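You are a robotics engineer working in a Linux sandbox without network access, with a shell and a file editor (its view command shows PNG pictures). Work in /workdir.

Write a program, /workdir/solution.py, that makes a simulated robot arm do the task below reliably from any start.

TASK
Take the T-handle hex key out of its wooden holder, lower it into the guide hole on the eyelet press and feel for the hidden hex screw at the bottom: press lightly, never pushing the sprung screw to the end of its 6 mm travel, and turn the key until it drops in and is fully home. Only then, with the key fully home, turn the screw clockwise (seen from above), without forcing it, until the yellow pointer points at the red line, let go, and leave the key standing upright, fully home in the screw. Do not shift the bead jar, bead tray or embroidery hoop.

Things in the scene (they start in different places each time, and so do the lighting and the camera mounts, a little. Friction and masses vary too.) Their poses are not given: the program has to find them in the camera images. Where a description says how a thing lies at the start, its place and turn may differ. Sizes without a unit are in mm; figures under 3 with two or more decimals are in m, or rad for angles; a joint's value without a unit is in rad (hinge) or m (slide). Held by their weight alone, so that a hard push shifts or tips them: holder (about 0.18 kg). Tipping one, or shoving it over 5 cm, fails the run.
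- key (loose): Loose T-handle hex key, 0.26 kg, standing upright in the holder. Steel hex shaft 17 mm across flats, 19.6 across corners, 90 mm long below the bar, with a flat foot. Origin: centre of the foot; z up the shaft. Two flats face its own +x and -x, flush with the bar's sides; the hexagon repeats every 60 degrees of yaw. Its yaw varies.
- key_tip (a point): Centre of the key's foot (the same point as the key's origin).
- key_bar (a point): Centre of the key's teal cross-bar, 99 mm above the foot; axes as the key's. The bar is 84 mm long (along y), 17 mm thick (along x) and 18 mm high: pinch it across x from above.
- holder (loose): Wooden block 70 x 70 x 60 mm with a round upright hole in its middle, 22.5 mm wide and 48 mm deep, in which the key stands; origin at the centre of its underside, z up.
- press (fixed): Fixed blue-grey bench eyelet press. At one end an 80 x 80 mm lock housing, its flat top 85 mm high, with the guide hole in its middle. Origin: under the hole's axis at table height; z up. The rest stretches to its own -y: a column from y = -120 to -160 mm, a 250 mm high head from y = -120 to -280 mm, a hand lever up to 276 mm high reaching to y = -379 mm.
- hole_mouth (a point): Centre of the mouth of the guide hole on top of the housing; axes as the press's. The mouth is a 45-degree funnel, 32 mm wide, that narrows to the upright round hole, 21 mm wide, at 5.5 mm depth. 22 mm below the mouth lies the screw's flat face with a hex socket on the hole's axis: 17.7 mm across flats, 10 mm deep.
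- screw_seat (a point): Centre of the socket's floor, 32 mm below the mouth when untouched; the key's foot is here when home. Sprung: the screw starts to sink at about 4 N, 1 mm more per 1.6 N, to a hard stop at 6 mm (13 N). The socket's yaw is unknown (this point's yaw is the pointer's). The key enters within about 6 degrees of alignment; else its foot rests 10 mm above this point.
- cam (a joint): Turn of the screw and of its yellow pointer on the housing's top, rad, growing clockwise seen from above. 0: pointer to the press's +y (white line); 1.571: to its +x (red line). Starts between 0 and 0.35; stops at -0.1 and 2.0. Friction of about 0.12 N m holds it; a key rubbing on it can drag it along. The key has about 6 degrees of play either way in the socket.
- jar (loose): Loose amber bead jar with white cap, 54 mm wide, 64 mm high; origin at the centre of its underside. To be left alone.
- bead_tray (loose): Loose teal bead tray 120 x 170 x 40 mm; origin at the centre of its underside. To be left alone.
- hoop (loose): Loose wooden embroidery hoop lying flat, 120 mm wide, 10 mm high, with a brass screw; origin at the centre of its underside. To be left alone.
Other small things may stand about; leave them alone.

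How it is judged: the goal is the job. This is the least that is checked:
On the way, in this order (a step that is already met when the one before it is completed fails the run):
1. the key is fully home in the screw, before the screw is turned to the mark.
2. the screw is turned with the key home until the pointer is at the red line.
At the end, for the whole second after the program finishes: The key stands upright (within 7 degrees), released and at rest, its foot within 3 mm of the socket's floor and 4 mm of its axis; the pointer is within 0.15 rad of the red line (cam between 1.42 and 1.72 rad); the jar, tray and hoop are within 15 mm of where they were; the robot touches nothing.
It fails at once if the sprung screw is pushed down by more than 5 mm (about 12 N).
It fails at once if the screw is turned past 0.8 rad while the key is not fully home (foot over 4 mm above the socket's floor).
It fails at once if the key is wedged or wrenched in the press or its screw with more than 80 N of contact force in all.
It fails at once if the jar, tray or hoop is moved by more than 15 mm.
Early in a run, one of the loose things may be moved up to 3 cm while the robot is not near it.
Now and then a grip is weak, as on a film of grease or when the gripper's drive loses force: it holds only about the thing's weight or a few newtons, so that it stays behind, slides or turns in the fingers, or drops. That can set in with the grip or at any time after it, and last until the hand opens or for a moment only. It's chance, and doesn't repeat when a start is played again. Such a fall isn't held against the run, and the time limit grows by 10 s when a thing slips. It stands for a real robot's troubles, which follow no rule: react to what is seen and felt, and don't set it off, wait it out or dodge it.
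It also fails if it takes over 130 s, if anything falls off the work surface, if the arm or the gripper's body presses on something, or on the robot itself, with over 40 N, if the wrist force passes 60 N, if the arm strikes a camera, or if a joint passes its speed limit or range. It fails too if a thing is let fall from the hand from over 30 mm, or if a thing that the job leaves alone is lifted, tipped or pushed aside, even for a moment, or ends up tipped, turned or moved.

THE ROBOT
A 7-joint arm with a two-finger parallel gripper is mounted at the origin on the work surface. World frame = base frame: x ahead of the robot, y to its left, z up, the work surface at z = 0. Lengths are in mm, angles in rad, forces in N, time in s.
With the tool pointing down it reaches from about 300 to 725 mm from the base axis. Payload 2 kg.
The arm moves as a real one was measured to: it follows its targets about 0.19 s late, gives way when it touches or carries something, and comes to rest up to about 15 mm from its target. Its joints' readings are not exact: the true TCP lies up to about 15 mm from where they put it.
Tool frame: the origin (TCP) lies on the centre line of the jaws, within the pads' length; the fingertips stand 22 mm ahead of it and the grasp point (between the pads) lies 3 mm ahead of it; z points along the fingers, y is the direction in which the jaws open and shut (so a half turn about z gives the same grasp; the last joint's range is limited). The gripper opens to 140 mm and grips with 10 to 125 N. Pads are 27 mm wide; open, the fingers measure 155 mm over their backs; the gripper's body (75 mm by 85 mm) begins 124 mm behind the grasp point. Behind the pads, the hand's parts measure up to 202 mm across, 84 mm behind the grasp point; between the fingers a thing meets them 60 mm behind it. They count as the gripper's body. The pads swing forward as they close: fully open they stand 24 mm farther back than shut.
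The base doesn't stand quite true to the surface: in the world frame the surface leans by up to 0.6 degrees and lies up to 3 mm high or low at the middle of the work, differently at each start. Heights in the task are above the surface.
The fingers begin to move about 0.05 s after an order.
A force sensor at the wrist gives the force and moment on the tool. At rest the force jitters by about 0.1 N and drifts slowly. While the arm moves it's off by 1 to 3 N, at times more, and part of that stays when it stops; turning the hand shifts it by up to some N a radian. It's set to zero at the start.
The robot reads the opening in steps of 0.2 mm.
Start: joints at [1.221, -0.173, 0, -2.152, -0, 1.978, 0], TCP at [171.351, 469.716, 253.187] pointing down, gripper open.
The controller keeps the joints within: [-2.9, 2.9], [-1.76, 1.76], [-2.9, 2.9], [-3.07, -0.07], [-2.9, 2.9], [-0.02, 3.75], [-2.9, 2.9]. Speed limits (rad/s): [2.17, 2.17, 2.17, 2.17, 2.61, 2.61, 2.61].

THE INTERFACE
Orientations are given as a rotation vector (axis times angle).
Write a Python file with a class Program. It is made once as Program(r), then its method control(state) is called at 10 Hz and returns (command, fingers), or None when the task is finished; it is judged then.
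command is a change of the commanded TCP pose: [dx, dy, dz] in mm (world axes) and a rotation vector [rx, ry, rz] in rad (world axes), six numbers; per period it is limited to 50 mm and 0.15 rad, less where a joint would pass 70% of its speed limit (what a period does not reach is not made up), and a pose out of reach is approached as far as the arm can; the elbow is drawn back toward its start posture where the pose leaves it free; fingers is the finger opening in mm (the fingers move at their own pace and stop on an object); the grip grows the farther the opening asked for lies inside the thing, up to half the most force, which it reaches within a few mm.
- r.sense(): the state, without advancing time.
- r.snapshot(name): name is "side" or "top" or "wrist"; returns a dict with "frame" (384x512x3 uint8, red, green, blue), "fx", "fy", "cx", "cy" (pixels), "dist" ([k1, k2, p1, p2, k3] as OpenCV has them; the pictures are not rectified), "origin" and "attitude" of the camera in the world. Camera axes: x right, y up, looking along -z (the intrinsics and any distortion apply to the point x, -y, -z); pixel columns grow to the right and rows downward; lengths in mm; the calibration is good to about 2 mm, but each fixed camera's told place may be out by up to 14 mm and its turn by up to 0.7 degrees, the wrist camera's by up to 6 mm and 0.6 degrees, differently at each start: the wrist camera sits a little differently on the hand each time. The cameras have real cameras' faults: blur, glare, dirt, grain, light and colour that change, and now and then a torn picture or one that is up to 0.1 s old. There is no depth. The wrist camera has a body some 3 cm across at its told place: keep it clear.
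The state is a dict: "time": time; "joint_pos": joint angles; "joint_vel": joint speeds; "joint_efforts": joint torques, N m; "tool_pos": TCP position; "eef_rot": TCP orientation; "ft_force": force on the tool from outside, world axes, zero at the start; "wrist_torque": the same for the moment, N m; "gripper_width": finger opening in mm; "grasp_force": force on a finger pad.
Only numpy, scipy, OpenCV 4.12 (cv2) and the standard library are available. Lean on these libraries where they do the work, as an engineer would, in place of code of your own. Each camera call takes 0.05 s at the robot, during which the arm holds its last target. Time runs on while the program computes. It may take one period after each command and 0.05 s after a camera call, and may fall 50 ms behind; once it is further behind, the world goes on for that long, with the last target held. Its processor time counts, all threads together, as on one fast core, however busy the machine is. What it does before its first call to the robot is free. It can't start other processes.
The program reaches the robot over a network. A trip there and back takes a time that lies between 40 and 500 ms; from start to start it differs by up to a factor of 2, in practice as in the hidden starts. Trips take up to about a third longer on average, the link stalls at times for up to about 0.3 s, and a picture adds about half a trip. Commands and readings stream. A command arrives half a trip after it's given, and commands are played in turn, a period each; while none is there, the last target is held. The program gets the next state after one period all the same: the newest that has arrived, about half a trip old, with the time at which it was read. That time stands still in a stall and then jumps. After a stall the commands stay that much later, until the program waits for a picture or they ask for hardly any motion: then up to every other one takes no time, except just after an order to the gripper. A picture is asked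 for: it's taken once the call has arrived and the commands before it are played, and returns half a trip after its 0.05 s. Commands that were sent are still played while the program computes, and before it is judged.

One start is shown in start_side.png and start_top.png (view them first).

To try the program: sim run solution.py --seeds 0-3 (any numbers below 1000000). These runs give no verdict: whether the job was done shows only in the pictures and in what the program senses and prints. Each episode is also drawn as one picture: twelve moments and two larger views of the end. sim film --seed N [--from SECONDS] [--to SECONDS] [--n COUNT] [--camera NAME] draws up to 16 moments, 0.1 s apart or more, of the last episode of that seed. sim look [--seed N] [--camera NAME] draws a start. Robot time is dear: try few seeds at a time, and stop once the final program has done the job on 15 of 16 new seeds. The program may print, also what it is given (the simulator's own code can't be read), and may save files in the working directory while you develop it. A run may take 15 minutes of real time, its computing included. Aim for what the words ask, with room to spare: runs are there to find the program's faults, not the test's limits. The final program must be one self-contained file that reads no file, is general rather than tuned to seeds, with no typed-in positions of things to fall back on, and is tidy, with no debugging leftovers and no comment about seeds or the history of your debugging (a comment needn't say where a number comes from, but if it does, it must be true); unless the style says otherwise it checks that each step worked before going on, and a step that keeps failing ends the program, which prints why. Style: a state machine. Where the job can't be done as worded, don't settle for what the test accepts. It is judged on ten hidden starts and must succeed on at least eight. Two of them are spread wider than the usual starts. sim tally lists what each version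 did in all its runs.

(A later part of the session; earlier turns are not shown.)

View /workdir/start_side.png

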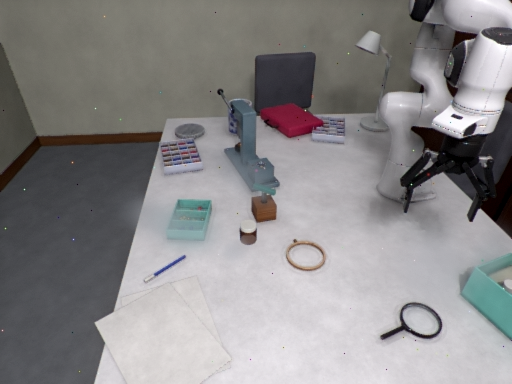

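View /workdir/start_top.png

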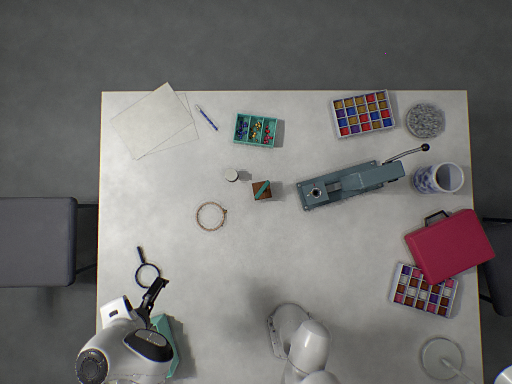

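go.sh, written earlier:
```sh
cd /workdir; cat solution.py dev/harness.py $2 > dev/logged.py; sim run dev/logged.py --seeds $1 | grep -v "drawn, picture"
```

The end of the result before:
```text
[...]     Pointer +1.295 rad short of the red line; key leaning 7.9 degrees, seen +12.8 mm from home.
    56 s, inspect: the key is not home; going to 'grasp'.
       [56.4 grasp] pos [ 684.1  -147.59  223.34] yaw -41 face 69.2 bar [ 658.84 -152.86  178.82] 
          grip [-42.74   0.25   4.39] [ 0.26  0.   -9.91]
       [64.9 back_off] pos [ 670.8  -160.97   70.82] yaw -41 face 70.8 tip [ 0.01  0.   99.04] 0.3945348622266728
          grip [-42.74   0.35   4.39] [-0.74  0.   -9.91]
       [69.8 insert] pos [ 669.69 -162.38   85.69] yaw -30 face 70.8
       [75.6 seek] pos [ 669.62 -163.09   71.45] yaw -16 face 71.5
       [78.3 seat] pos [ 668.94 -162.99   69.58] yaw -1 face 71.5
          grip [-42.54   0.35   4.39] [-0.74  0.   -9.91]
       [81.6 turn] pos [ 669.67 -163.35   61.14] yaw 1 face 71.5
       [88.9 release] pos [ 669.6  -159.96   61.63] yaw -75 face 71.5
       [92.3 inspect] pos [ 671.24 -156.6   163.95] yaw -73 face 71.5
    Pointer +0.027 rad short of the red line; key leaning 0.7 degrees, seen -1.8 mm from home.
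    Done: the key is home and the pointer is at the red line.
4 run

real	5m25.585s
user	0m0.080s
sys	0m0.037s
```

```bash
cd /workdir && wc -l solution.py && cat solution.py | head -520
```

```bash
cd /workdir && sed -n 520,1200p solution.py
```

```bash
cd /workdir && cat dev/harness.py dev/go.sh dev/show.py dev/lg.py dev/ed.py
```

```text
882 solution.py
"""Set the eyelet press's hidden screw with the T-handle hex key.

A state machine: each state is a generator that yields once per control period
and returns the name of the next state. Units are mm, rad, N, N m and s.
"""
from collections import Counter, deque

import cv2
import numpy as np
from scipy.ndimage import gaussian_filter1d
from scipy.optimize import least_squares
from scipy.spatial.transform import Rotation

# The things.
MOUTH_Z = 85.0
RING_RADIUS = 21.0          # outer edge of the bright ring round the mouth
FACE_DEPTH, SOCKET_DEPTH = 22.0, 10.0
KEY_LENGTH = 108.0          # foot to top of the bar
KEY_WEIGHT = 2.55
BAR_LENGTH, BAR_WIDTH, BAR_HEIGHT, BAR_ROUNDING = 84.0, 17.0, 18.0, 3.7
EDGE_SHORTFALL = 0.8        # the green of the held bar ends this far inside its outline
BAR_IN_HOLDER = 35.0        # top of the bar above the mouth, key in the holder
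BAR_AT_HOME = KEY_LENGTH - FACE_DEPTH - SOCKET_DEPTH

# The robot.
REACH_CENTRE, REACH_HALF = np.array([480.0, 0.0, 0.0]), 440.0
WRIST_RANGE = np.radians(155)   # usable hand yaw either side of the arm's bearing
SENSOR_TO_FOOT = 0.38           # lever of the wrist sensor, m
JAW_WIDE, JAW_NEAR, JAW_SHUT = 84.0, 46.0, 8.0

# The job.
GRASP_DEPTH = 10.0          # TCP below the top of the bar
LOOK_HEIGHT = 55.0          # TCP above the top of the bar
CARRY_HEIGHT = 35.0         # foot above the mouth
PUSH = 4.0
SWAY = 6.0                  # of the aim; the sticky arm passes on only a little of it
POINTER_TOLERANCE = 0.07
WIND_UP = 0.025             # by which the screw trails the hand under load
TORQUE_ENGAGED, TORQUE_LIMIT = 0.07, 0.28
BUMP = 6.0                  # upward force that stops a descent
REGRIP_TIME, DEADLINE = 18.0, 128.0

UP = np.array([0.0, 0.0, 1.0])
DEG = np.pi / 180


class Failure(Exception):
    """The job cannot go on."""


def wrap(angle, period=2 * np.pi):
    return (angle + period / 2) % period - period / 2


def heading(angle):
    """Level unit vector(s) at the given angle(s) from world +x."""
    return np.stack([np.cos(angle), np.sin(angle), np.zeros_like(angle)], -1)


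def bearing(vector):
    return np.arctan2(vector[1], vector[0])


def pointing_down(yaw):
    return Rotation.from_euler("xz", [np.pi, yaw])


# ---------------------------------------------------------------- vision

class Picture:
    """An undistorted, white-balanced picture that can be sampled at points in space."""

    def __init__(self, shot, origin, attitude):
        self.matrix = np.array([[shot["fx"], 0, shot["cx"]], [0, shot["fy"], shot["cy"]], [0, 0, 1.0]])
        self.origin = np.asarray(origin, float)
        self.axes = attitude.as_matrix() * [1, -1, -1]
        rgb = cv2.undistort(shot["frame"], self.matrix, np.asarray(shot["dist"], float)).astype(np.float32)
        pixels = rgb[::4, ::4].reshape(-1, 3)
        grey = pixels.sum(1)
        table = np.median(pixels[grey >= np.percentile(grey, 65)], axis=0)
        self.rgb = rgb / np.maximum(table, 1)

    def project(self, points):
        pixels = (points - self.origin) @ self.axes @ self.matrix.T
        return pixels[..., :2] / pixels[..., 2:]

    def sample(self, points):
        return cv2.remap(self.rgb, self.project(points).astype(np.float32), None, cv2.INTER_LINEAR)

    def plan(self, centre, half, step):
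        """The picture redrawn on a level square grid about centre, and that grid."""
        x, y = square_grid(half, step)
        grid = np.stack([x, y, np.zeros_like(x)], -1) + centre
        return self.sample(grid), grid

    def slide(self, points, z):
        """Points moved along their lines of sight to the height z."""
        return self.origin + (points - self.origin) * (z - self.origin[2]) / (points[..., 2:] - self.origin[2])


def square_grid(half, step):
    ticks = np.arange(-(half // step), half // step + 1) * step
    return np.meshgrid(ticks, ticks)


def contrast(rgb, first, second):
    """Difference of two colour channels, largely independent of brightness."""
    return (rgb[..., first] - rgb[..., second]) / (rgb.sum(-1) + 0.2)


def greenness(rgb):
    return (contrast(rgb, 1, 0) + contrast(rgb, 1, 2)) / 2


def yellowness(rgb):
    return np.minimum(contrast(rgb, 0, 2), contrast(rgb, 1, 2))


def redness(rgb):
    return contrast(rgb, 0, 1)


def match(image, template):
    """Normalised correlation with a softened template, the size of the image."""
    pad = len(template) // 2
    image = cv2.copyMakeBorder(image.astype(np.float32), pad, pad, pad, pad, cv2.BORDER_REPLICATE)
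    return cv2.matchTemplate(image, cv2.GaussianBlur(template.astype(np.float32), (0, 0), 0.7), cv2.TM_CCOEFF_NORMED)


def peak(score):
    return np.unravel_index(np.argmax(score), score.shape)


def spot_bar(picture, centre, half, step, on_holder, within=np.inf):
    """Rough (position, yaw) of the teal bar, with brown wood round it if on_holder, or None."""
    rgb, grid = picture.plan(centre, half, step)
    teal = cv2.GaussianBlur(-redness(rgb), (0, 0), 0.7)
    allowed = (teal > 0.01) & (np.linalg.norm(grid - centre, axis=-1) < within)
    x, y = square_grid(56, step)
    best, found = 0.5, None
    for yaw in np.arange(0, 180, 10) * DEG:
        along, across = x * np.cos(yaw) + y * np.sin(yaw), y * np.cos(yaw) - x * np.sin(yaw)
        template = np.where(np.hypot(x, y) < 38, -0.6 * on_holder, 0.0)
        template[(abs(along) < BAR_LENGTH / 2) & (abs(across) < BAR_WIDTH / 2)] = 1
        score = match(teal, template) * allowed
        if score.max() > best:
            best, found = score.max(), (grid[peak(score)], yaw)
    return found


def ring_score(rgb, step):
    """How much each place of a plan view looks like the dark hole inside its bright ring."""
    radius = np.hypot(*square_grid(28, step))
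    return match(rgb.mean(-1), np.select([radius < 10.5, radius < 16, radius < RING_RADIUS], [-1.0, 0.0, 1.0], 0.0))


def spot_hole(picture, centre, half, step=4):
    """Rough position of the guide hole, on the largest blue-grey patch, or None."""
    rgb, grid = picture.plan(centre, half, step)
    smooth = cv2.GaussianBlur(rgb, (0, 0), 2)
    teal, blue = contrast(smooth, 1, 0), contrast(smooth, 2, 0)
    mask = ((teal > 0.012) & (blue > 1.15 * teal) & (blue < 3 * teal)).astype(np.uint8)
    mask = cv2.morphologyEx(mask, cv2.MORPH_CLOSE, np.ones((5, 5)))
    mask = cv2.morphologyEx(mask, cv2.MORPH_OPEN, np.ones((9, 9)))
    outlines = cv2.findContours(mask, cv2.RETR_EXTERNAL, cv2.CHAIN_APPROX_SIMPLE)[0]
    if not outlines:
        return None
    press = cv2.fillConvexPoly(np.zeros_like(mask), cv2.convexHull(max(outlines, key=cv2.contourArea)), 1)
    score = ring_score(rgb, step) * cv2.dilate(press, np.ones((9, 9)))
    return grid[peak(score)] if score.max() > 0.5 else None


def profiles(picture, points, normals, feature, reach):
    """Offsets along the points' normals, 0.1 mm apart, and feature sampled at them."""
    offsets = np.arange(-reach, reach + 0.01, 0.1)
    return offsets, feature(picture.sample(points[:, None] + offsets[:, None] * normals[..., None, :]))


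def find_edges(picture, points, normals, feature, reach):
    """The steepest fall of feature along each normal: (points, fall per mm)."""
    offsets, values = profiles(picture, points, normals, feature, reach + 1)
    fall = -10 * gaussian_filter1d(values, 5, axis=1, order=1)[:, 10:-10]
    return points + offsets[10:-10][fall.argmax(1), None] * normals, fall.max(1)


def fit_ring(picture, centre, height_known=False):
    """Centre of the ring, whose size gives its height, or None."""
    normals = heading(np.arange(0, 360, 4) * DEG)
    height = centre[2]
    for reach in (3.5, 2.0, 1.5):
        edges, steep = find_edges(picture, centre + RING_RADIUS * normals, normals, lambda rgb: rgb[..., 0], reach)

        def misfit(c):
            return np.linalg.norm(picture.slide(edges, c[2]) - c, axis=1) - RING_RADIUS

        centre = least_squares(lambda c: np.r_[misfit(c), height_known * (c[2] - height)], centre,
                               loss="cauchy", f_scale=0.3).x
    share = np.mean((abs(misfit(centre)) < 0.6) & (steep > 0.01))
    return centre if share > (0.3 if height_known else 0.55) and abs(centre[2] - height) < 35 else None


def find_ring(picture, near):
    rgb, grid = picture.plan(near, 75, 1.5)
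    score = ring_score(rgb, 1.5)
    return fit_ring(picture, grid[peak(score)]) if score.max() > 0.4 else None


def mark_angle(picture, centre, radii, feature):
    """World angle of the coloured mark lying between two radii about centre, or None."""
    points = centre + np.linspace(*radii, 9)[:, None, None] * heading(np.arange(360) * DEG)
    profile = gaussian_filter1d(feature(picture.sample(points)).mean(0), 1.5, mode="wrap")
    near = profile.argmax() + np.arange(-12, 13)
    values = profile[near % 360]
    floor = max(values[0], values[-1])
    if values.max() < 0.01 or values.max() - floor < 0.03:
        return None
    return np.average(near, weights=np.maximum(values - (values.max() + floor) / 2, 0)) * DEG


def pointer_angle(picture, hole):
    return mark_angle(picture, hole, (22.5, 28), yellowness)


def red_line_angle(picture, hole):
    return mark_angle(picture, hole, (32, 38), redness)


def fit_bar(picture, top, yaw):
    """(Centre of the top, yaw) of the bar from its outline, whose length gives its height, or None."""
    along = np.r_[np.tile(np.linspace(-36, 36, 19), 2), np.repeat([-1, 1], 9) * BAR_LENGTH / 2]
    across = np.r_[np.repeat([-1, 1], 19) * BAR_WIDTH / 2, np.tile(np.linspace(-4.5, 4.5, 9), 2)]
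    facing = np.repeat([-90, 90, 180, 0], [19, 19, 9, 9]) * DEG

    def outline(pose):
        """pose: x, y, z, yaw, and how far blur moves every edge outward."""
        normals = heading(pose[3] + facing)
        points = pose[:3] + along[:, None] * heading(pose[3]) + across[:, None] * heading(pose[3] + np.pi / 2)
        side_seen = ((picture.origin - points) * normals).sum(1) > 0
        points[:, 2] -= np.where(side_seen, BAR_HEIGHT - BAR_ROUNDING, BAR_ROUNDING)
        return points + pose[4] * normals, normals

    pose = np.r_[top, yaw, 0]
    for reach, height_weight in ((12, 2), (6, 2), (4, 0.02), (2, 0.02), (1.5, 0.02)):
        edges, steep = find_edges(picture, *outline(pose), lambda rgb: rgb[..., 1] - rgb[..., 0], reach)

        def misfit(p):
            points, normals = outline(p)
            return ((picture.slide(edges, points[:, 2:]) - points) * normals).sum(1)

        pose = least_squares(lambda p: np.r_[misfit(p), height_weight * (p[2] - top[2]), 0.5 * p[4]], pose,
                             loss="soft_l1", f_scale=0.3, x_scale=[1, 1, 3, 0.03, 1]).x
    fits = (abs(misfit(pose)) < 0.8) & (steep > 0.005)
    whole = all(fits[facing == side].mean() > 0.4 for side in np.unique(facing))
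    return (pose[:3], pose[3]) if whole and abs(pose[4]) < 1.5 else None


def held_bar(picture, top):
    """In the tool frame, where the held bar's near end appears if its top is about at top, or None."""
    def edge(points, normal, reach):
        """The outermost place where the green is half gone; highlights make other edges further in."""
        offsets, values = profiles(picture, points, normal, greenness, reach)
        green = gaussian_filter1d(np.median(np.maximum(values, 0), axis=0), 4)
        inside, outside = np.percentile(green, 85), np.median(green[-25:])
        clear = inside > 0.015 and outside < 0.4 * inside
        return offsets[green > (inside + outside) / 2][-1] if clear else np.nan

    x, y = np.eye(3)[:2]
    end = top - BAR_LENGTH / 2 * x + (BAR_HEIGHT - BAR_ROUNDING) * UP
    outward = edge(end + np.linspace(-4, 4, 9)[:, None] * y, -x, 14)
    if np.isnan(outward):
        return None
    strip = end + (np.linspace(4, 18, 15)[:, None] - outward) * x
    near = edge(strip + BAR_WIDTH / 2 * y, y, 6.5)
    far = edge(strip - BAR_WIDTH / 2 * y - (BAR_HEIGHT - 2 * BAR_ROUNDING) * UP, -y, 6.5)
    if not -5 < near + far < 0.5:
        return None
    return end - (outward + EDGE_SHORTFALL) * x + (near - far) / 2 * y


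# ---------------------------------------------------------------- motion

class Arm:
    """Steers the tip: the TCP, or the key's foot and axis while the key is held.

    The arm is soft and sticky, so the aim is moved until the readings are right.
    Generator methods yield once per control period.
    """

    def __init__(self, state):
        self.history = deque(maxlen=10)
        self.unloaded = []              # states with nothing in the hand
        self.bias = np.zeros((3, 6))    # of the wrist sensor: constant, and per cosine and sine of the hand's yaw
        self.update(state)
        self.sent = (np.array(state["tool_pos"], float), self.tool)
        self.aim_yaw = bearing(self.tool.apply([1, 0, 0]))
        self.set_tip(np.zeros(3))
        self.jaw = JAW_WIDE

    def update(self, state):
        self.state = state
        self.tool = Rotation.from_rotvec(state["eef_rot"])
        self.fresh = not self.history or state["time"] > self.history[-1]["time"]
        if self.fresh:
            self.history.append(state)
            if state["grasp_force"] < 1 and state["gripper_width"] > JAW_NEAR:
                self.unloaded.append(state)

    def command(self):
        rotation = Rotation.from_rotvec(self.aim_tilt) * pointing_down(self.aim_yaw) * self.lean.inv()
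        position = self.aim - rotation.apply(self.tip)
        change = np.r_[position - self.sent[0], (rotation * self.sent[1].inv()).as_rotvec()]
        self.sent = (position, rotation)
        return change, self.jaw

    def set_tip(self, tip, pitch=0.0):
        """Steer the tool-frame point tip from now on, and an axis pitched about tool y. Nothing moves."""
        self.tip, self.lean = tip, Rotation.from_euler("y", pitch)
        self.aim = self.sent[0] + self.sent[1].apply(tip)
        self.aim_tilt = (self.sent[1] * self.lean * pointing_down(self.aim_yaw).inv()).as_rotvec()

    def in_tool(self, point):
        return self.tool.inv().apply(point - np.asarray(self.state["tool_pos"]))

    @property
    def position(self):
        return np.asarray(self.state["tool_pos"]) + self.tool.apply(self.tip)

    @property
    def yaw(self):
        return self.aim_yaw + wrap(bearing(self.tool.apply([1, 0, 0])) - self.aim_yaw)

    @property
    def tilt_error(self):
        return np.cross((self.tool * self.lean).apply(UP), -UP)

    @property
    def empty(self):
        return self.state["gripper_width"] < JAW_SHUT + 1.5

    @staticmethod
    def readings(states):
        """The terms of the sensor's bias, and its raw force and moment, one row for each state."""
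        forward = Rotation.from_rotvec([s["eef_rot"] for s in states]).apply([1, 0, 0])
        return (np.c_[np.ones(len(states)), forward[:, :2]],
                np.array([np.r_[s["ft_force"], s["wrist_torque"]] for s in states]))

    def wrench(self, count=3):
        terms, raw = self.readings(list(self.history)[-count:])
        return np.mean(raw - terms @ self.bias, axis=0)

    def tare(self, weight=0.0):
        """Zero the sensor as if weight were held, and learn from the free moves how its moments shift with yaw."""
        terms, raw = self.readings(self.unloaded)
        self.bias[:, 3:] = np.linalg.solve(terms.T @ terms + np.diag([0, 0.3, 0.3]), terms.T @ raw[:, 3:])
        self.bias[0] += self.wrench(5) - [0, 0, weight, 0, 0, 0]

    def wait(self, periods):
        for _ in range(periods):
            yield

    def rest(self):
        """Wait for the commands to be played and the arm to stop."""
        yield from self.wait(6)
        for _ in range(20):
            before = self.history[-3]
            turned = (Rotation.from_rotvec(before["eef_rot"]) * self.tool.inv()).magnitude()
            if np.linalg.norm(np.subtract(before["tool_pos"], self.state["tool_pos"])) < 0.7 and turned < 0.004:
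                return
            yield

    def glide(self, goal, yaw=None, speed=230.0, spin=1.1):
        """A smooth move, without feedback, ending upright."""
        start, start_yaw, start_tilt = self.aim, self.aim_yaw, self.aim_tilt
        shift, turn = goal - start, 0.0 if yaw is None else yaw - start_yaw
        periods = int(15 * max(np.linalg.norm(shift) / speed, abs(turn) / spin)) + 3
        for u in np.linspace(0, 1, periods + 1)[1:]:
            u = u * u * (3 - 2 * u)
            self.aim, self.aim_yaw, self.aim_tilt = start + u * shift, start_yaw + u * turn, (1 - u) * start_tilt
            yield

    def track(self, goal, speed, tolerance, patience=35):
        """Go up or down to goal, steering out errors of position and tilt.

        Returns the sideways error left, or infinity after bumping into something.
        """
        previous, left = np.zeros(6), goal[2] - self.position[2]
        waited = good = 0
        while waited < patience and good < 2:
            if self.wrench(2)[2] > BUMP:
                self.aim = np.r_[self.aim[:2], self.position[2] + 2]
                yield from self.wait(12)
                return np.inf
            error = np.r_[goal - self.position, self.tilt_error]
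            near = np.hypot(*error[:2]) < tolerance and abs(error[2]) < 4.5 and np.linalg.norm(error[3:]) < 0.01
            good = good + 1 if near else 0
            step = np.clip(left, -speed / 10, speed / 10)
            left -= step
            waited += step == 0
            if waited < 9:      # the height reading still trails the move
                error[2] = 0
            change = 0.08 * self.fresh * error + 0.4 * (error - previous)
            previous = error
            self.aim = self.aim + change[:3] + step * UP
            self.aim_tilt = self.aim_tilt + change[3:]
            yield
        return np.hypot(*(goal - self.position)[:2])

    def feel(self, push=None, rise=0.0):
        """One period in the hole: give way sideways, keep upright, and press with push or else move by rise."""
        if self.fresh:
            wrench = self.wrench()
            sideways = np.array([-wrench[4], wrench[3], 0]) / SENSOR_TO_FOOT
            if push is not None:
                rise = np.clip(0.1 * (wrench[2] - push), -0.45, 1.0)
            self.aim = self.aim + np.clip(0.18 * sideways, -0.8, 0.8)
            self.aim_tilt = self.aim_tilt + 0.05 * self.tilt_error
        self.aim = self.aim + rise * UP
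        yield

    def spin(self, step, lead):
        """Advance the aimed yaw by step, but no more than lead ahead of the hand, however late the link is."""
        room = lead - np.sign(step) * (self.aim_yaw - self.yaw)
        self.aim_yaw += np.sign(step) * np.clip(room, 0, abs(step))


# ---------------------------------------------------------------- the job

class Program:
    MAX_VISITS = 5

    def __init__(self, r):
        self.r = r
        self.arm = None
        self.state = "survey"
        self.machine = self.run()
        self.camera = None          # told pose of the wrist camera in the tool frame
        self.mount = np.zeros(3)    # measured correction to its place
        self.hole = self.bar = self.bar_yaw = None
        self.pointer = self.first_pointer = self.red = None
        self.grip = None            # where the held bar's end appeared when it was gripped
        self.top = None             # the held bar's top in the tool frame
        self.face = None            # height of the foot resting on the screw's face
        self.in_press = self.home = self.slipped = False
        self.visits = Counter()

    def control(self, state):
        if self.arm is None:
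            self.arm = Arm(state)
        self.arm.update(state)
        try:
            if state["time"] > DEADLINE:
                raise Failure("out of time")
            next(self.machine)
        except StopIteration:
            print("Done: the key is home and the pointer is at the red line.")
            return None
        except Failure as failure:
            print(f"Stopped in state '{self.state}': {failure}.")
            return None
        return self.arm.command()

    def run(self):
        while self.state != "done":
            self.visits[self.state] += 1
            if self.visits[self.state] > self.MAX_VISITS:
                raise Failure("this step keeps failing")
            self.state = yield from getattr(self, self.state)()

    def retry(self, state, why):
        print(f"{self.arm.state['time']:.0f} s, {self.state}: {why}; going to '{state}'.")
        return state

    # ---- helpers

    def look(self):
        """A wrist picture in the world frame, once the arm is still."""
        yield from self.arm.rest()
        shot = self.r.snapshot("wrist")
        origin, attitude = np.asarray(shot["origin"]), Rotation.from_rotvec(shot["attitude"])
        if self.camera is None:
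            self.arm.update(self.r.sense())
            self.camera = (self.arm.in_tool(origin), self.arm.tool.inv() * attitude)
        return Picture(shot, origin + self.arm.tool.apply(self.mount), attitude)

    def see_grip(self):
        for _ in range(2):
            picture = Picture(self.r.snapshot("wrist"), self.camera[0] + self.mount, self.camera[1])
            end = held_bar(picture, self.top)
            if end is not None:
                return end
        return None

    def slide(self):
        """How far the key has slid in the fingers, in the tool frame: zero if it has not, None if it can't be seen."""
        end = None if self.grip is None else self.see_grip()
        if end is None:
            return None
        # The jaws fix the bar's y, so the line of sight meets that plane where the end really is.
        eye = self.camera[0] + self.mount
        moved = eye + (end - eye) * (self.grip[1] - eye[1]) / (end[1] - eye[1]) - self.grip
        return moved * (abs(moved[0]) > 2.0 or abs(moved[2]) > 5.5)

    def while_held(self, *moves):
        """Make the moves, but stop if the key leaves the hand; returns whether it is still held."""
        for move in moves:
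            for _ in move:
                if self.arm.empty:
                    return False
                yield
        return not self.arm.empty

    def grip_weak(self):
        return max(s["grasp_force"] for s in list(self.arm.history)[-3:]) < 25

    def turn_left(self):
        """Clockwise turn that brings the pointer to the red line."""
        return wrap(self.pointer - self.red)

    def working_yaw(self):
        """Hand yaw that keeps the pointer in view beside the bar and leaves the wrist room to seek and turn."""
```

```text
        """Hand yaw that keeps the pointer in view beside the bar and leaves the wrist room to seek and turn."""
        arm_yaw = bearing(self.hole)
        return arm_yaw + np.clip(wrap(self.pointer - 115 * DEG - arm_yaw),
                                 self.turn_left() + 16 * DEG - WRIST_RANGE, WRIST_RANGE - 90 * DEG)

    def grasp_yaw(self):
        """Of the two hand yaws along the bar, the better one."""
        arm_yaw = bearing(self.bar)
        wanted = self.working_yaw() + (45 * DEG if self.in_press else 0)
        wanted = np.clip(wanted, arm_yaw - WRIST_RANGE + np.pi / 2, arm_yaw + WRIST_RANGE - np.pi / 2)
        return wanted + wrap(self.bar_yaw - wanted, np.pi)

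    def over_bar(self, yaw):
        """TCP position from which the camera looks along the bar's middle plane."""
        return self.bar + LOOK_HEIGHT * UP - pointing_down(yaw).apply([0, self.camera[0][1], 0])

    # ---- states

    def survey(self):
        """Find the hole and the key roughly, with the top camera."""
        shot = self.r.snapshot("top")
        picture = Picture(shot, shot["origin"], Rotation.from_rotvec(shot["attitude"]))
        self.hole = spot_hole(picture, REACH_CENTRE + MOUTH_Z * UP, REACH_HALF)
        bar = spot_bar(picture, REACH_CENTRE + (MOUTH_Z + 20) * UP, REACH_HALF, 4, True)
        if self.hole is None or bar is None:
            yield from self.arm.wait(5)
            return self.retry("survey", "the press or the key is not seen")
        self.bar, self.bar_yaw = bar
        return "find_hole"

    def find_hole(self):
        """Measure the hole and its marks at several hand yaws, which also shows how the camera sits on the hand."""
        arm = self.arm
        self.mount = np.zeros(3)
        centres, rows, pointers, reds = [], [], [], []
        ahead = 12.0    # keeps the fingers from hiding the marks
        for yaw in bearing(self.hole) + np.array([65, -45, 10, -100, -45, 65]) * DEG:
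            yield from arm.glide(self.hole + 115 * UP + ahead * heading(yaw), yaw)
            picture = yield from self.look()
            centre = find_ring(picture, self.hole)
            if centre is None:
                ahead = 35.0 - ahead    # try another part of the lens
                continue
            self.hole = centre
            centres.append(centre)
            rows.append(np.c_[np.eye(2), -arm.tool.as_matrix()[:2, :2]])
            pointer, red = pointer_angle(picture, centre), red_line_angle(picture, centre)
            if pointer is not None and red is not None and 0.9 < wrap(pointer - red) < 1.9:
                pointers.append(heading(pointer))
                reds.append(heading(red))
            if len(centres) > 1 and pointers:
                solution = np.linalg.lstsq(np.vstack(rows), np.array(centres)[:, :2].ravel(), rcond=None)[0]
                if np.ptp(centres[-2:], axis=0)[2] < 8 and np.hypot(*solution[2:]) < 14:
                    break
        else:
            raise Failure("the guide hole and its marks cannot be measured")
        self.hole = np.r_[solution[:2], np.median(centres, axis=0)[2]]
        self.mount = np.r_[solution[2:], 0]
        self.pointer = self.first_pointer = bearing(np.sum(pointers, axis=0))
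        self.red = bearing(np.sum(reds, axis=0))
        return "find_key"

    def find_key(self):
        """Measure the key standing in the holder."""
        arm = self.arm
        self.bar[2] = height = self.hole[2] + BAR_IN_HOLDER
        yaw = self.grasp_yaw()
        missed = self.visits["find_key"] - self.visits["grasp"] - 1     # each failed look shifts the next one
        yield from arm.glide(self.over_bar(yaw) + max(missed, 0) * (8 * heading(yaw) + 6 * UP), yaw)
        picture = yield from self.look()
        rough = spot_bar(picture, self.bar, 90, 2, True)
        rough = rough and spot_bar(picture, rough[0], 56, 2, False, within=14)
        if rough is None:
            return self.retry("find_key", "the key is not seen in the holder")
        offset = np.linalg.norm(rough[0] - self.bar)
        self.bar, self.bar_yaw = rough
        fit = fit_bar(picture, *rough)
        if offset > 22 or fit is None or abs(fit[0][2] - height) > 15:
            return self.retry("find_key", "the key needs a better look")
        self.bar, self.bar_yaw = picture.slide(fit[0], height + 0.4 * (fit[0][2] - height)), fit[1]
        return "grasp"

    def grasp(self):
        """Pinch the bar, in the holder or in the press, and note how the key sits in the hand."""
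        arm = self.arm
        yaw = self.grasp_yaw()
        # A key loose in the press may lean. The hand pitches with it; the jaws push it upright the other way.
        foot = np.r_[(self.hole if self.in_press else self.bar)[:2], self.bar[2] - KEY_LENGTH]
        along, across, _ = pointing_down(yaw).inv().apply(self.bar - foot)
        arm.set_tip(np.zeros(3), np.arctan2(along, KEY_LENGTH))
        goal = foot + (KEY_LENGTH * UP + along * heading(yaw)) * (1 - GRASP_DEPTH / KEY_LENGTH)
        arm.jaw = min(JAW_NEAR + 2 * abs(across), JAW_WIDE)
        yield from arm.glide(goal + 46 * UP, yaw)
        yield from arm.rest()
        arm.tare()
        if (yield from arm.track(goal, 32, 1.2)) > 3:
            return self.retry("release", "the hand is not centred on the key")
        arm.tare(KEY_WEIGHT)
        for arm.jaw in np.r_[np.arange(arm.jaw - 16, JAW_SHUT, -3.7), JAW_SHUT]:
            yield
        for _ in range(20):
            if not self.grip_weak():
                break
            yield
        if self.grip_weak() or not 11 < arm.state["gripper_width"] < 19:
            return self.retry("release", "the grip is not firm")
        self.top = arm.in_tool(self.bar) * [1, 0, 1]
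        self.grip = self.see_grip()
        if self.grip is not None and abs(self.grip[0] + BAR_LENGTH / 2 - self.top[0]) < 4:
            self.top[0] = self.grip[0] + BAR_LENGTH / 2
        axis = (arm.in_tool(foot) - (self.top if self.in_press else arm.in_tool(self.bar))) * [1, 0, 1]
        arm.set_tip(self.top + axis, np.arctan2(axis[0], axis[2]))
        self.slipped = False
        if not self.in_press:
            self.face = self.hole[2] - FACE_DEPTH - 1
            return "lift"
        self.face = arm.position[2]
        return "turn" if self.home else "back_off"

    def lift(self):
        """Draw the key up, checking that it comes along while the holder can still take it back."""
        arm = self.arm
        start = arm.position
        yield from arm.glide(start + 6 * UP)
        yield from arm.track(start + 32 * UP, 30, 6.0, patience=6)
        slide = self.slide()
        if arm.empty:
            return self.retry("recover", "the key stayed behind")
        unweighted = slide is None and arm.wrench(5)[2] > KEY_WEIGHT / 2
        if unweighted or np.any(slide) or self.grip_weak():
            yield from arm.track(start + (2 if slide is None else max(slide[2], 0) + 2) * UP, 15, 3.0, patience=10)
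            return self.retry("release", "the key slipped")
        held = yield from self.while_held(arm.track(start + 56 * UP, 40, 6.0, patience=1))
        return "carry" if held else self.retry("recover", "the key has dropped")

    def carry(self):
        """Bring the key's foot just above the mouth."""
        arm = self.arm
        mouth = np.r_[self.hole[:2], self.face + FACE_DEPTH]
        high = mouth + CARRY_HEIGHT * UP
        if not (yield from self.while_held(arm.glide(np.r_[arm.aim[:2], high[2]], speed=120),
                                           arm.glide(high, self.working_yaw(), speed=180), arm.rest())):
            return self.retry("recover", "the key has dropped")
        slide = self.slide()
        if np.any(slide):
            self.slipped, self.grip = True, None
            arm.set_tip(arm.tip + slide, arm.lean.as_rotvec()[1])
        arm.tare()
        # The less sure the foot's place, the higher the feeling starts.
        hover = CARRY_HEIGHT - 10 if slide is None else 12 if self.slipped else 6
        yield from arm.track(mouth + hover * UP, 25, 1.5)
        return "insert"

    def insert(self):
        """Lower the key until it presses lightly on the screw."""
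        arm = self.arm
        touching = pressing = 0
        for _ in range(300):
            yield from arm.feel(PUSH)
            above, force = arm.position[2] - self.face, arm.wrench()[2]
            if arm.empty:
                return self.retry("recover", "the key has dropped")
            on_rim = above > SOCKET_DEPTH + 3
            self.in_press |= not on_rim
            touching = touching + 1 if force > 0.4 * PUSH else 0
            pressing = pressing + 1 if force > 0.8 * PUSH else 0
            if above < -SOCKET_DEPTH - 6:
                return self.retry("release", "the key slides in the fingers")
            if on_rim and touching > 50:
                return self.retry("re_aim", "the key stands on the rim")
            if not on_rim and (pressing > 3 or touching > 50):
                break
        else:
            raise Failure("the screw is not felt")
        if self.slipped or self.grip_weak():
            return self.retry("release", "the key needs a new grip")
        self.face = arm.position[2]
        if above < -SOCKET_DEPTH / 2:
            return self.retry("back_off", "the key went straight in, so the face is not yet felt")
        return "seek"

    def re_aim(self):
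        """Lift off the rim and try to either side along the bar, the one way the key can swing unseen."""
        arm = self.arm
        slide = self.slide()
        if slide is not None and slide[2] > SOCKET_DEPTH:
            self.in_press = True
            return self.retry("release", "no, it has slid down into the guide hole")
        if not (yield from self.while_held(arm.glide(arm.aim + 35 * UP, speed=60), arm.rest())):
            return self.retry("recover", "the key stayed behind")
        if not np.any(slide):
            tries = self.visits["re_aim"]
            arm.set_tip(arm.tip + [7.0 * tries * (-1) ** tries, 0, 0], arm.lean.as_rotvec()[1])
        return "carry"

    def back_off(self):
        """Raise the foot clear of the socket, still in the guide hole, and turn it to another angle."""
        arm = self.arm
        for _ in range(80):
            risen = arm.position[2] - self.face
            if risen > SOCKET_DEPTH + 1:
                break
            yield from arm.feel(rise=1.2 if risen < 2 else 0.5)
        else:
            raise Failure("the key cannot be raised")
        if np.any(self.slide()):
            self.slipped, self.grip = True, None
            self.face += SOCKET_DEPTH
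            return self.retry("insert", "the key slipped")
        for _ in range(12):
            arm.spin(2.2 * DEG, 25 * DEG)
            yield from arm.feel()
            if abs(arm.wrench()[5]) > 2 * TORQUE_ENGAGED:
                break
        arm.aim = np.r_[arm.aim[:2], arm.position[2]]
        return "insert"

    def seek(self):
        """Turn the key slowly on the screw's face until it starts to drop.

        The first sweep goes away from the red line. A foot held against the guide's wall can pass over
        the socket, so the sweep back also sways it across the hole.
        """
        arm = self.arm
        for sense, sway in ((1, 0.0), (-1, SWAY)):
            start, offset = arm.yaw, np.zeros(3)
            for period in range(200):
                dropping = arm.position[2] < self.face - 1.7 or abs(arm.wrench()[5]) > TORQUE_ENGAGED + 0.02
                swept = sense * (arm.yaw - start) > 66 * DEG or sense * (arm.yaw - bearing(self.hole)) > WRIST_RANGE
                if dropping or swept or self.grip_weak():
                    break
                wanted = sway * np.array([np.sin(period / 2.0), np.sin(period / 3.1), 0])
                arm.aim, offset = arm.aim + wanted - offset, wanted
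                arm.spin(sense * DEG, 6 * DEG)
                yield from arm.feel(PUSH)
            arm.aim = arm.aim - offset
            if self.grip_weak():
                return self.retry("release", "the grip has weakened")
            if dropping:
                arm.aim_yaw = arm.yaw + sense * 2 * DEG     # about the middle of the play
                return "seat"
        return self.retry("back_off", "the key did not drop")

    def seat(self):
        """Press the key home, rocking it within its play so that the socket's walls cannot hold it up."""
        arm = self.arm
        middle, pressing = arm.aim_yaw, 0
        for period in range(90):
            depth, wrench = self.face - arm.position[2], arm.wrench()
            if abs(wrench[5]) > 0.05:
                middle += np.sign(wrench[5]) * 0.3 * DEG
            arm.aim_yaw = middle + (period > 25) * 2.5 * DEG * np.sin(period / 2.5)
            yield from arm.feel(PUSH)
            pressing = pressing + 1 if wrench[2] > 0.75 * PUSH and depth > SOCKET_DEPTH - 1.7 else 0
            if pressing > 3 or depth > SOCKET_DEPTH + 3:
                break
        if depth > SOCKET_DEPTH + 3 or self.grip_weak() or np.any(self.slide()):
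            return self.retry("release", "the key slid in the fingers")
        if pressing <= 3:
            return self.retry("back_off", f"the key stopped {depth:.1f} mm deep")
        self.home = True
        return "turn"

    def turn(self):
        """With the key pressed home, take up the play, then turn the screw by what the pointer lacks."""
        arm = self.arm
        for _ in range(50):
            if arm.wrench(5)[2] > 0.6 * PUSH:
                break
            yield from arm.feel(PUSH)
        seat, start = arm.position[2], arm.yaw
        sense = -np.sign(self.turn_left())
        goal = None
        for _ in range(300):
            torque, risen = -sense * arm.wrench(2)[5], arm.position[2] - seat
            if torque > TORQUE_LIMIT:
                return self.retry("release", "the screw resists")
            if risen < -4 or self.grip_weak():
                return self.retry("release", "the key slips in the fingers")
            if goal is None and abs(arm.yaw - start) > 22 * DEG:
                self.home = False
                return self.retry("release", "the key turns without the screw")
            if goal is None and torque > TORQUE_ENGAGED:
                room = WRIST_RANGE - sense * (arm.yaw - bearing(self.hole))
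                goal = arm.yaw + sense * min(abs(self.turn_left()) + WIND_UP, room)
            if goal is None:
                arm.spin(sense * 0.8 * DEG, 5 * DEG)
            elif sense * (goal - arm.yaw) < 1.8 * DEG:
                return "release"
            elif risen < 2:
                arm.spin(sense * np.clip(sense * (goal - arm.aim_yaw) + 0.5 * DEG, 0, 1.5 * DEG), 14 * DEG)
            yield from arm.feel(0.85 * PUSH)
        return self.retry("release", "the turn does not finish")

    def release(self):
        """Take the load off the key, open the jaws and rise clear."""
        arm = self.arm
        if self.in_press and arm.tip.any():
            for period in range(14):
                if period == 4:
                    arm.aim_yaw = arm.yaw + 3 * DEG * np.sign(self.turn_left()) * self.home
                yield from arm.feel(0.0)
            self.bar, self.bar_yaw = np.r_[self.hole[:2], self.hole[2] + BAR_AT_HOME], arm.yaw
        for arm.jaw in np.r_[np.linspace(15, 24, 5), JAW_WIDE]:
            yield
        for _ in range(30):
            if arm.state["gripper_width"] > JAW_NEAR:
                break
            yield
        else:
            raise Failure("the jaws do not open")
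        arm.set_tip(np.zeros(3))
        yield from arm.glide(np.r_[arm.position[:2], self.bar[2] + 40], speed=120)
        return "inspect" if self.in_press else "find_key"

    def inspect(self):
        """Look at the key standing free in the press: finish, or grip it again."""
        arm = self.arm
        arm_yaw, first = bearing(self.hole), arm.aim_yaw
        bar = pointer = None
        for swing in np.array([0, 35, -35, 70, -70]) * DEG:
            yaw = np.clip(first + swing, arm_yaw - WRIST_RANGE, arm_yaw + WRIST_RANGE)
            yield from arm.glide(self.bar + LOOK_HEIGHT * UP if swing else self.over_bar(yaw), yaw)
            picture = yield from self.look()
            if bar is None:
                rough, bar_picture = spot_bar(picture, self.bar, 70, 2, False, within=30), picture
                bar = rough and fit_bar(picture, *rough)
            hole = fit_ring(picture, self.hole, height_known=True) if pointer is None else None
            if hole is not None:
                pointer = pointer_angle(picture, hole)
            if bar and pointer is not None:
                break
        else:
            raise Failure("the key and the pointer cannot be seen in the press")
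        (self.bar, self.bar_yaw), self.pointer = bar, pointer
        lean = np.arctan2(np.hypot(*(self.bar - self.hole)[:2]), KEY_LENGTH)
        raised = self.bar[2] - self.hole[2] - BAR_AT_HOME
        print(f"Pointer {self.turn_left():+.3f} rad short of the red line; key leaning {lean / DEG:.1f} degrees, "
              f"seen {raised:+.1f} mm from home.")
        if lean > 14 * DEG or not -20 < raised < SOCKET_DEPTH + 15:
            raise Failure("the key does not stand in the guide hole")
        # Only a key outside the socket can lean far, and leaning falsifies the height seen.
        raised = SOCKET_DEPTH if lean > 5 * DEG else np.clip(raised, 0, SOCKET_DEPTH)
        self.bar = bar_picture.slide(self.bar, self.hole[2] + BAR_AT_HOME + raised)
        low = raised < 0.65 * SOCKET_DEPTH
        self.home = (self.home and low) or wrap(self.first_pointer - pointer) > 0.25
        if low and abs(self.turn_left()) < POINTER_TOLERANCE:
            return "done"
        if arm.state["time"] > DEADLINE - REGRIP_TIME:
            raise Failure("there is no time to grip the key again")
        return self.retry("grasp", "the pointer is not at the red line" if low else "the key is not home")

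    def recover(self):
        """After a drop, look for the key where it can have stayed upright: in the guide hole or in the holder."""
        arm = self.arm
        self.in_press = np.hypot(*(arm.position - self.hole)[:2]) < RING_RADIUS
        arm.set_tip(np.zeros(3))
        yield from arm.glide(np.r_[arm.aim[:2], self.hole[2] + BAR_AT_HOME + LOOK_HEIGHT + 10], speed=120)
        arm.jaw = JAW_WIDE
        if not self.in_press:
            return "find_key"
        self.bar = self.hole + BAR_AT_HOME * UP
        return "inspect"
```

```text

import pickle as _pk, time as _tm, os as _os
np.set_printoptions(precision=2, suppress=True, linewidth=200)
_Base = Program
class _Tap:
    def __init__(s, r, prog): s.r, s.prog = r, prog
    def sense(s): return s.r.sense()
    def snapshot(s, n):
        p = s.r.snapshot(n); q = dict(p); q['st'] = s.r.sense(); q['name'] = n; q['tag'] = s.prog._tag(); q['mount']=np.array(getattr(s.prog,'mount',np.zeros(3)))
        s.prog._pics.append(q); return p
class Program(_Base):
    def __init__(s, r):
        s._log, s._pics = [], []
        s._name = '/workdir/data/r_%d.pkl' % (int.from_bytes(_os.urandom(3), 'big'))
        super().__init__(_Tap(r, s))
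    def _tag(s): return s.state
    def _save(s): _pk.dump((s._log, s._pics), open(s._name, 'wb'))
    def control(s, st):
        if not s._log: print('log', s._name)
        try: out = super().control(st)
        except Exception:
            s._save(); raise
        a = s.arm
        s._log.append(dict(st, cp=a.sent[0].copy(), cr=a.sent[1].as_rotvec(), f=a.jaw, tag=s._tag(), tip=a.tip.copy(), zero=(lambda t:(t[0]@a.bias)[0])(a.readings([st]))))
        if out is None: s._save()
        return out
    def run(s):
        g = super().run(); last = None
        for x in g:
            if s.state != last:
                last = s.state; a = s.arm
                print('   [%.1f %s] pos %s yaw %.0f face %s' % (a.state['time'], last, a.position, a.yaw / DEG, None if s.face is None else round(s.face, 1)), *(['hole', s.hole, 'mount', s.mount, 'left %.2f' % s.turn_left()] if last == 'find_key' else ['bar', s.bar, ''] if last == 'grasp' else ['tip', a.tip, a.lean.as_rotvec()[1]/DEG] if last in ('lift','back_off') else []))
            yield x
    def see_grip(s):
        e = super().see_grip(); print('      grip', e, s.top); return e
cd /workdir; cat solution.py dev/harness.py $2 > dev/logged.py; sim run dev/logged.py --seeds $1 | grep -v "drawn, picture"
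import pickle,sys,cv2,numpy as np
log,pics=pickle.load(open(sys.argv[1],'rb'))[:2]
im=[p['frame'][...,::-1].copy() for p in pics if p['name']=='wrist']
while len(im)%3: im.append(im[0]*0)
cv2.imwrite('m1.png',np.vstack([np.hstack(im[i:i+3]) for i in range(0,len(im),3)]))
import pickle,sys,numpy as np
from scipy.spatial.transform import Rotation as R
np.set_printoptions(precision=2,suppress=True,linewidth=220,floatmode='fixed')
log=pickle.load(open(sys.argv[1],'rb'))[0]
a,b,k=float(sys.argv[2]),float(sys.argv[3]),int(sys.argv[4])
def f(v,n=1): return ' '.join(f'%{n+4}.{n}f'%x for x in v)
for l in log[::k]:
    if a<=l['time']<=b:
        Rt=R.from_rotvec(l['eef_rot']);m=Rt.as_matrix();c=R.from_rotvec(l['cr']).as_matrix()
        print('%6.2f'%l['time'],l.get('tag','')[:6],'c',f(l['cp']),'| p',f(l['tool_pos']),'| tilt',f(np.degrees(m[:2,2])),'yaw',f(np.degrees([np.arctan2(c[1,0],c[0,0]),np.arctan2(m[1,0],m[0,0])])),'| F',f(l['ft_force']-l.get('zero',np.zeros(6))[:3]),'M',f(l['wrist_torque']-l.get('zero',np.zeros(6))[3:],2),'w %.1f g %.0f'%(l['gripper_width'],l['grasp_force']))
def edit(pairs,fn='/workdir/solution.py'):
    s=open(fn).read()
    for a,b in pairs:
        assert s.count(a)==1,(s.count(a),a)
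        s=s.replace(a,b)
    open(fn,'w').write(s)
def between(a,b,fn='/workdir/solution.py'):
    s=open(fn).read();i=s.index(a);return s[i:s.index(b,i)]
```

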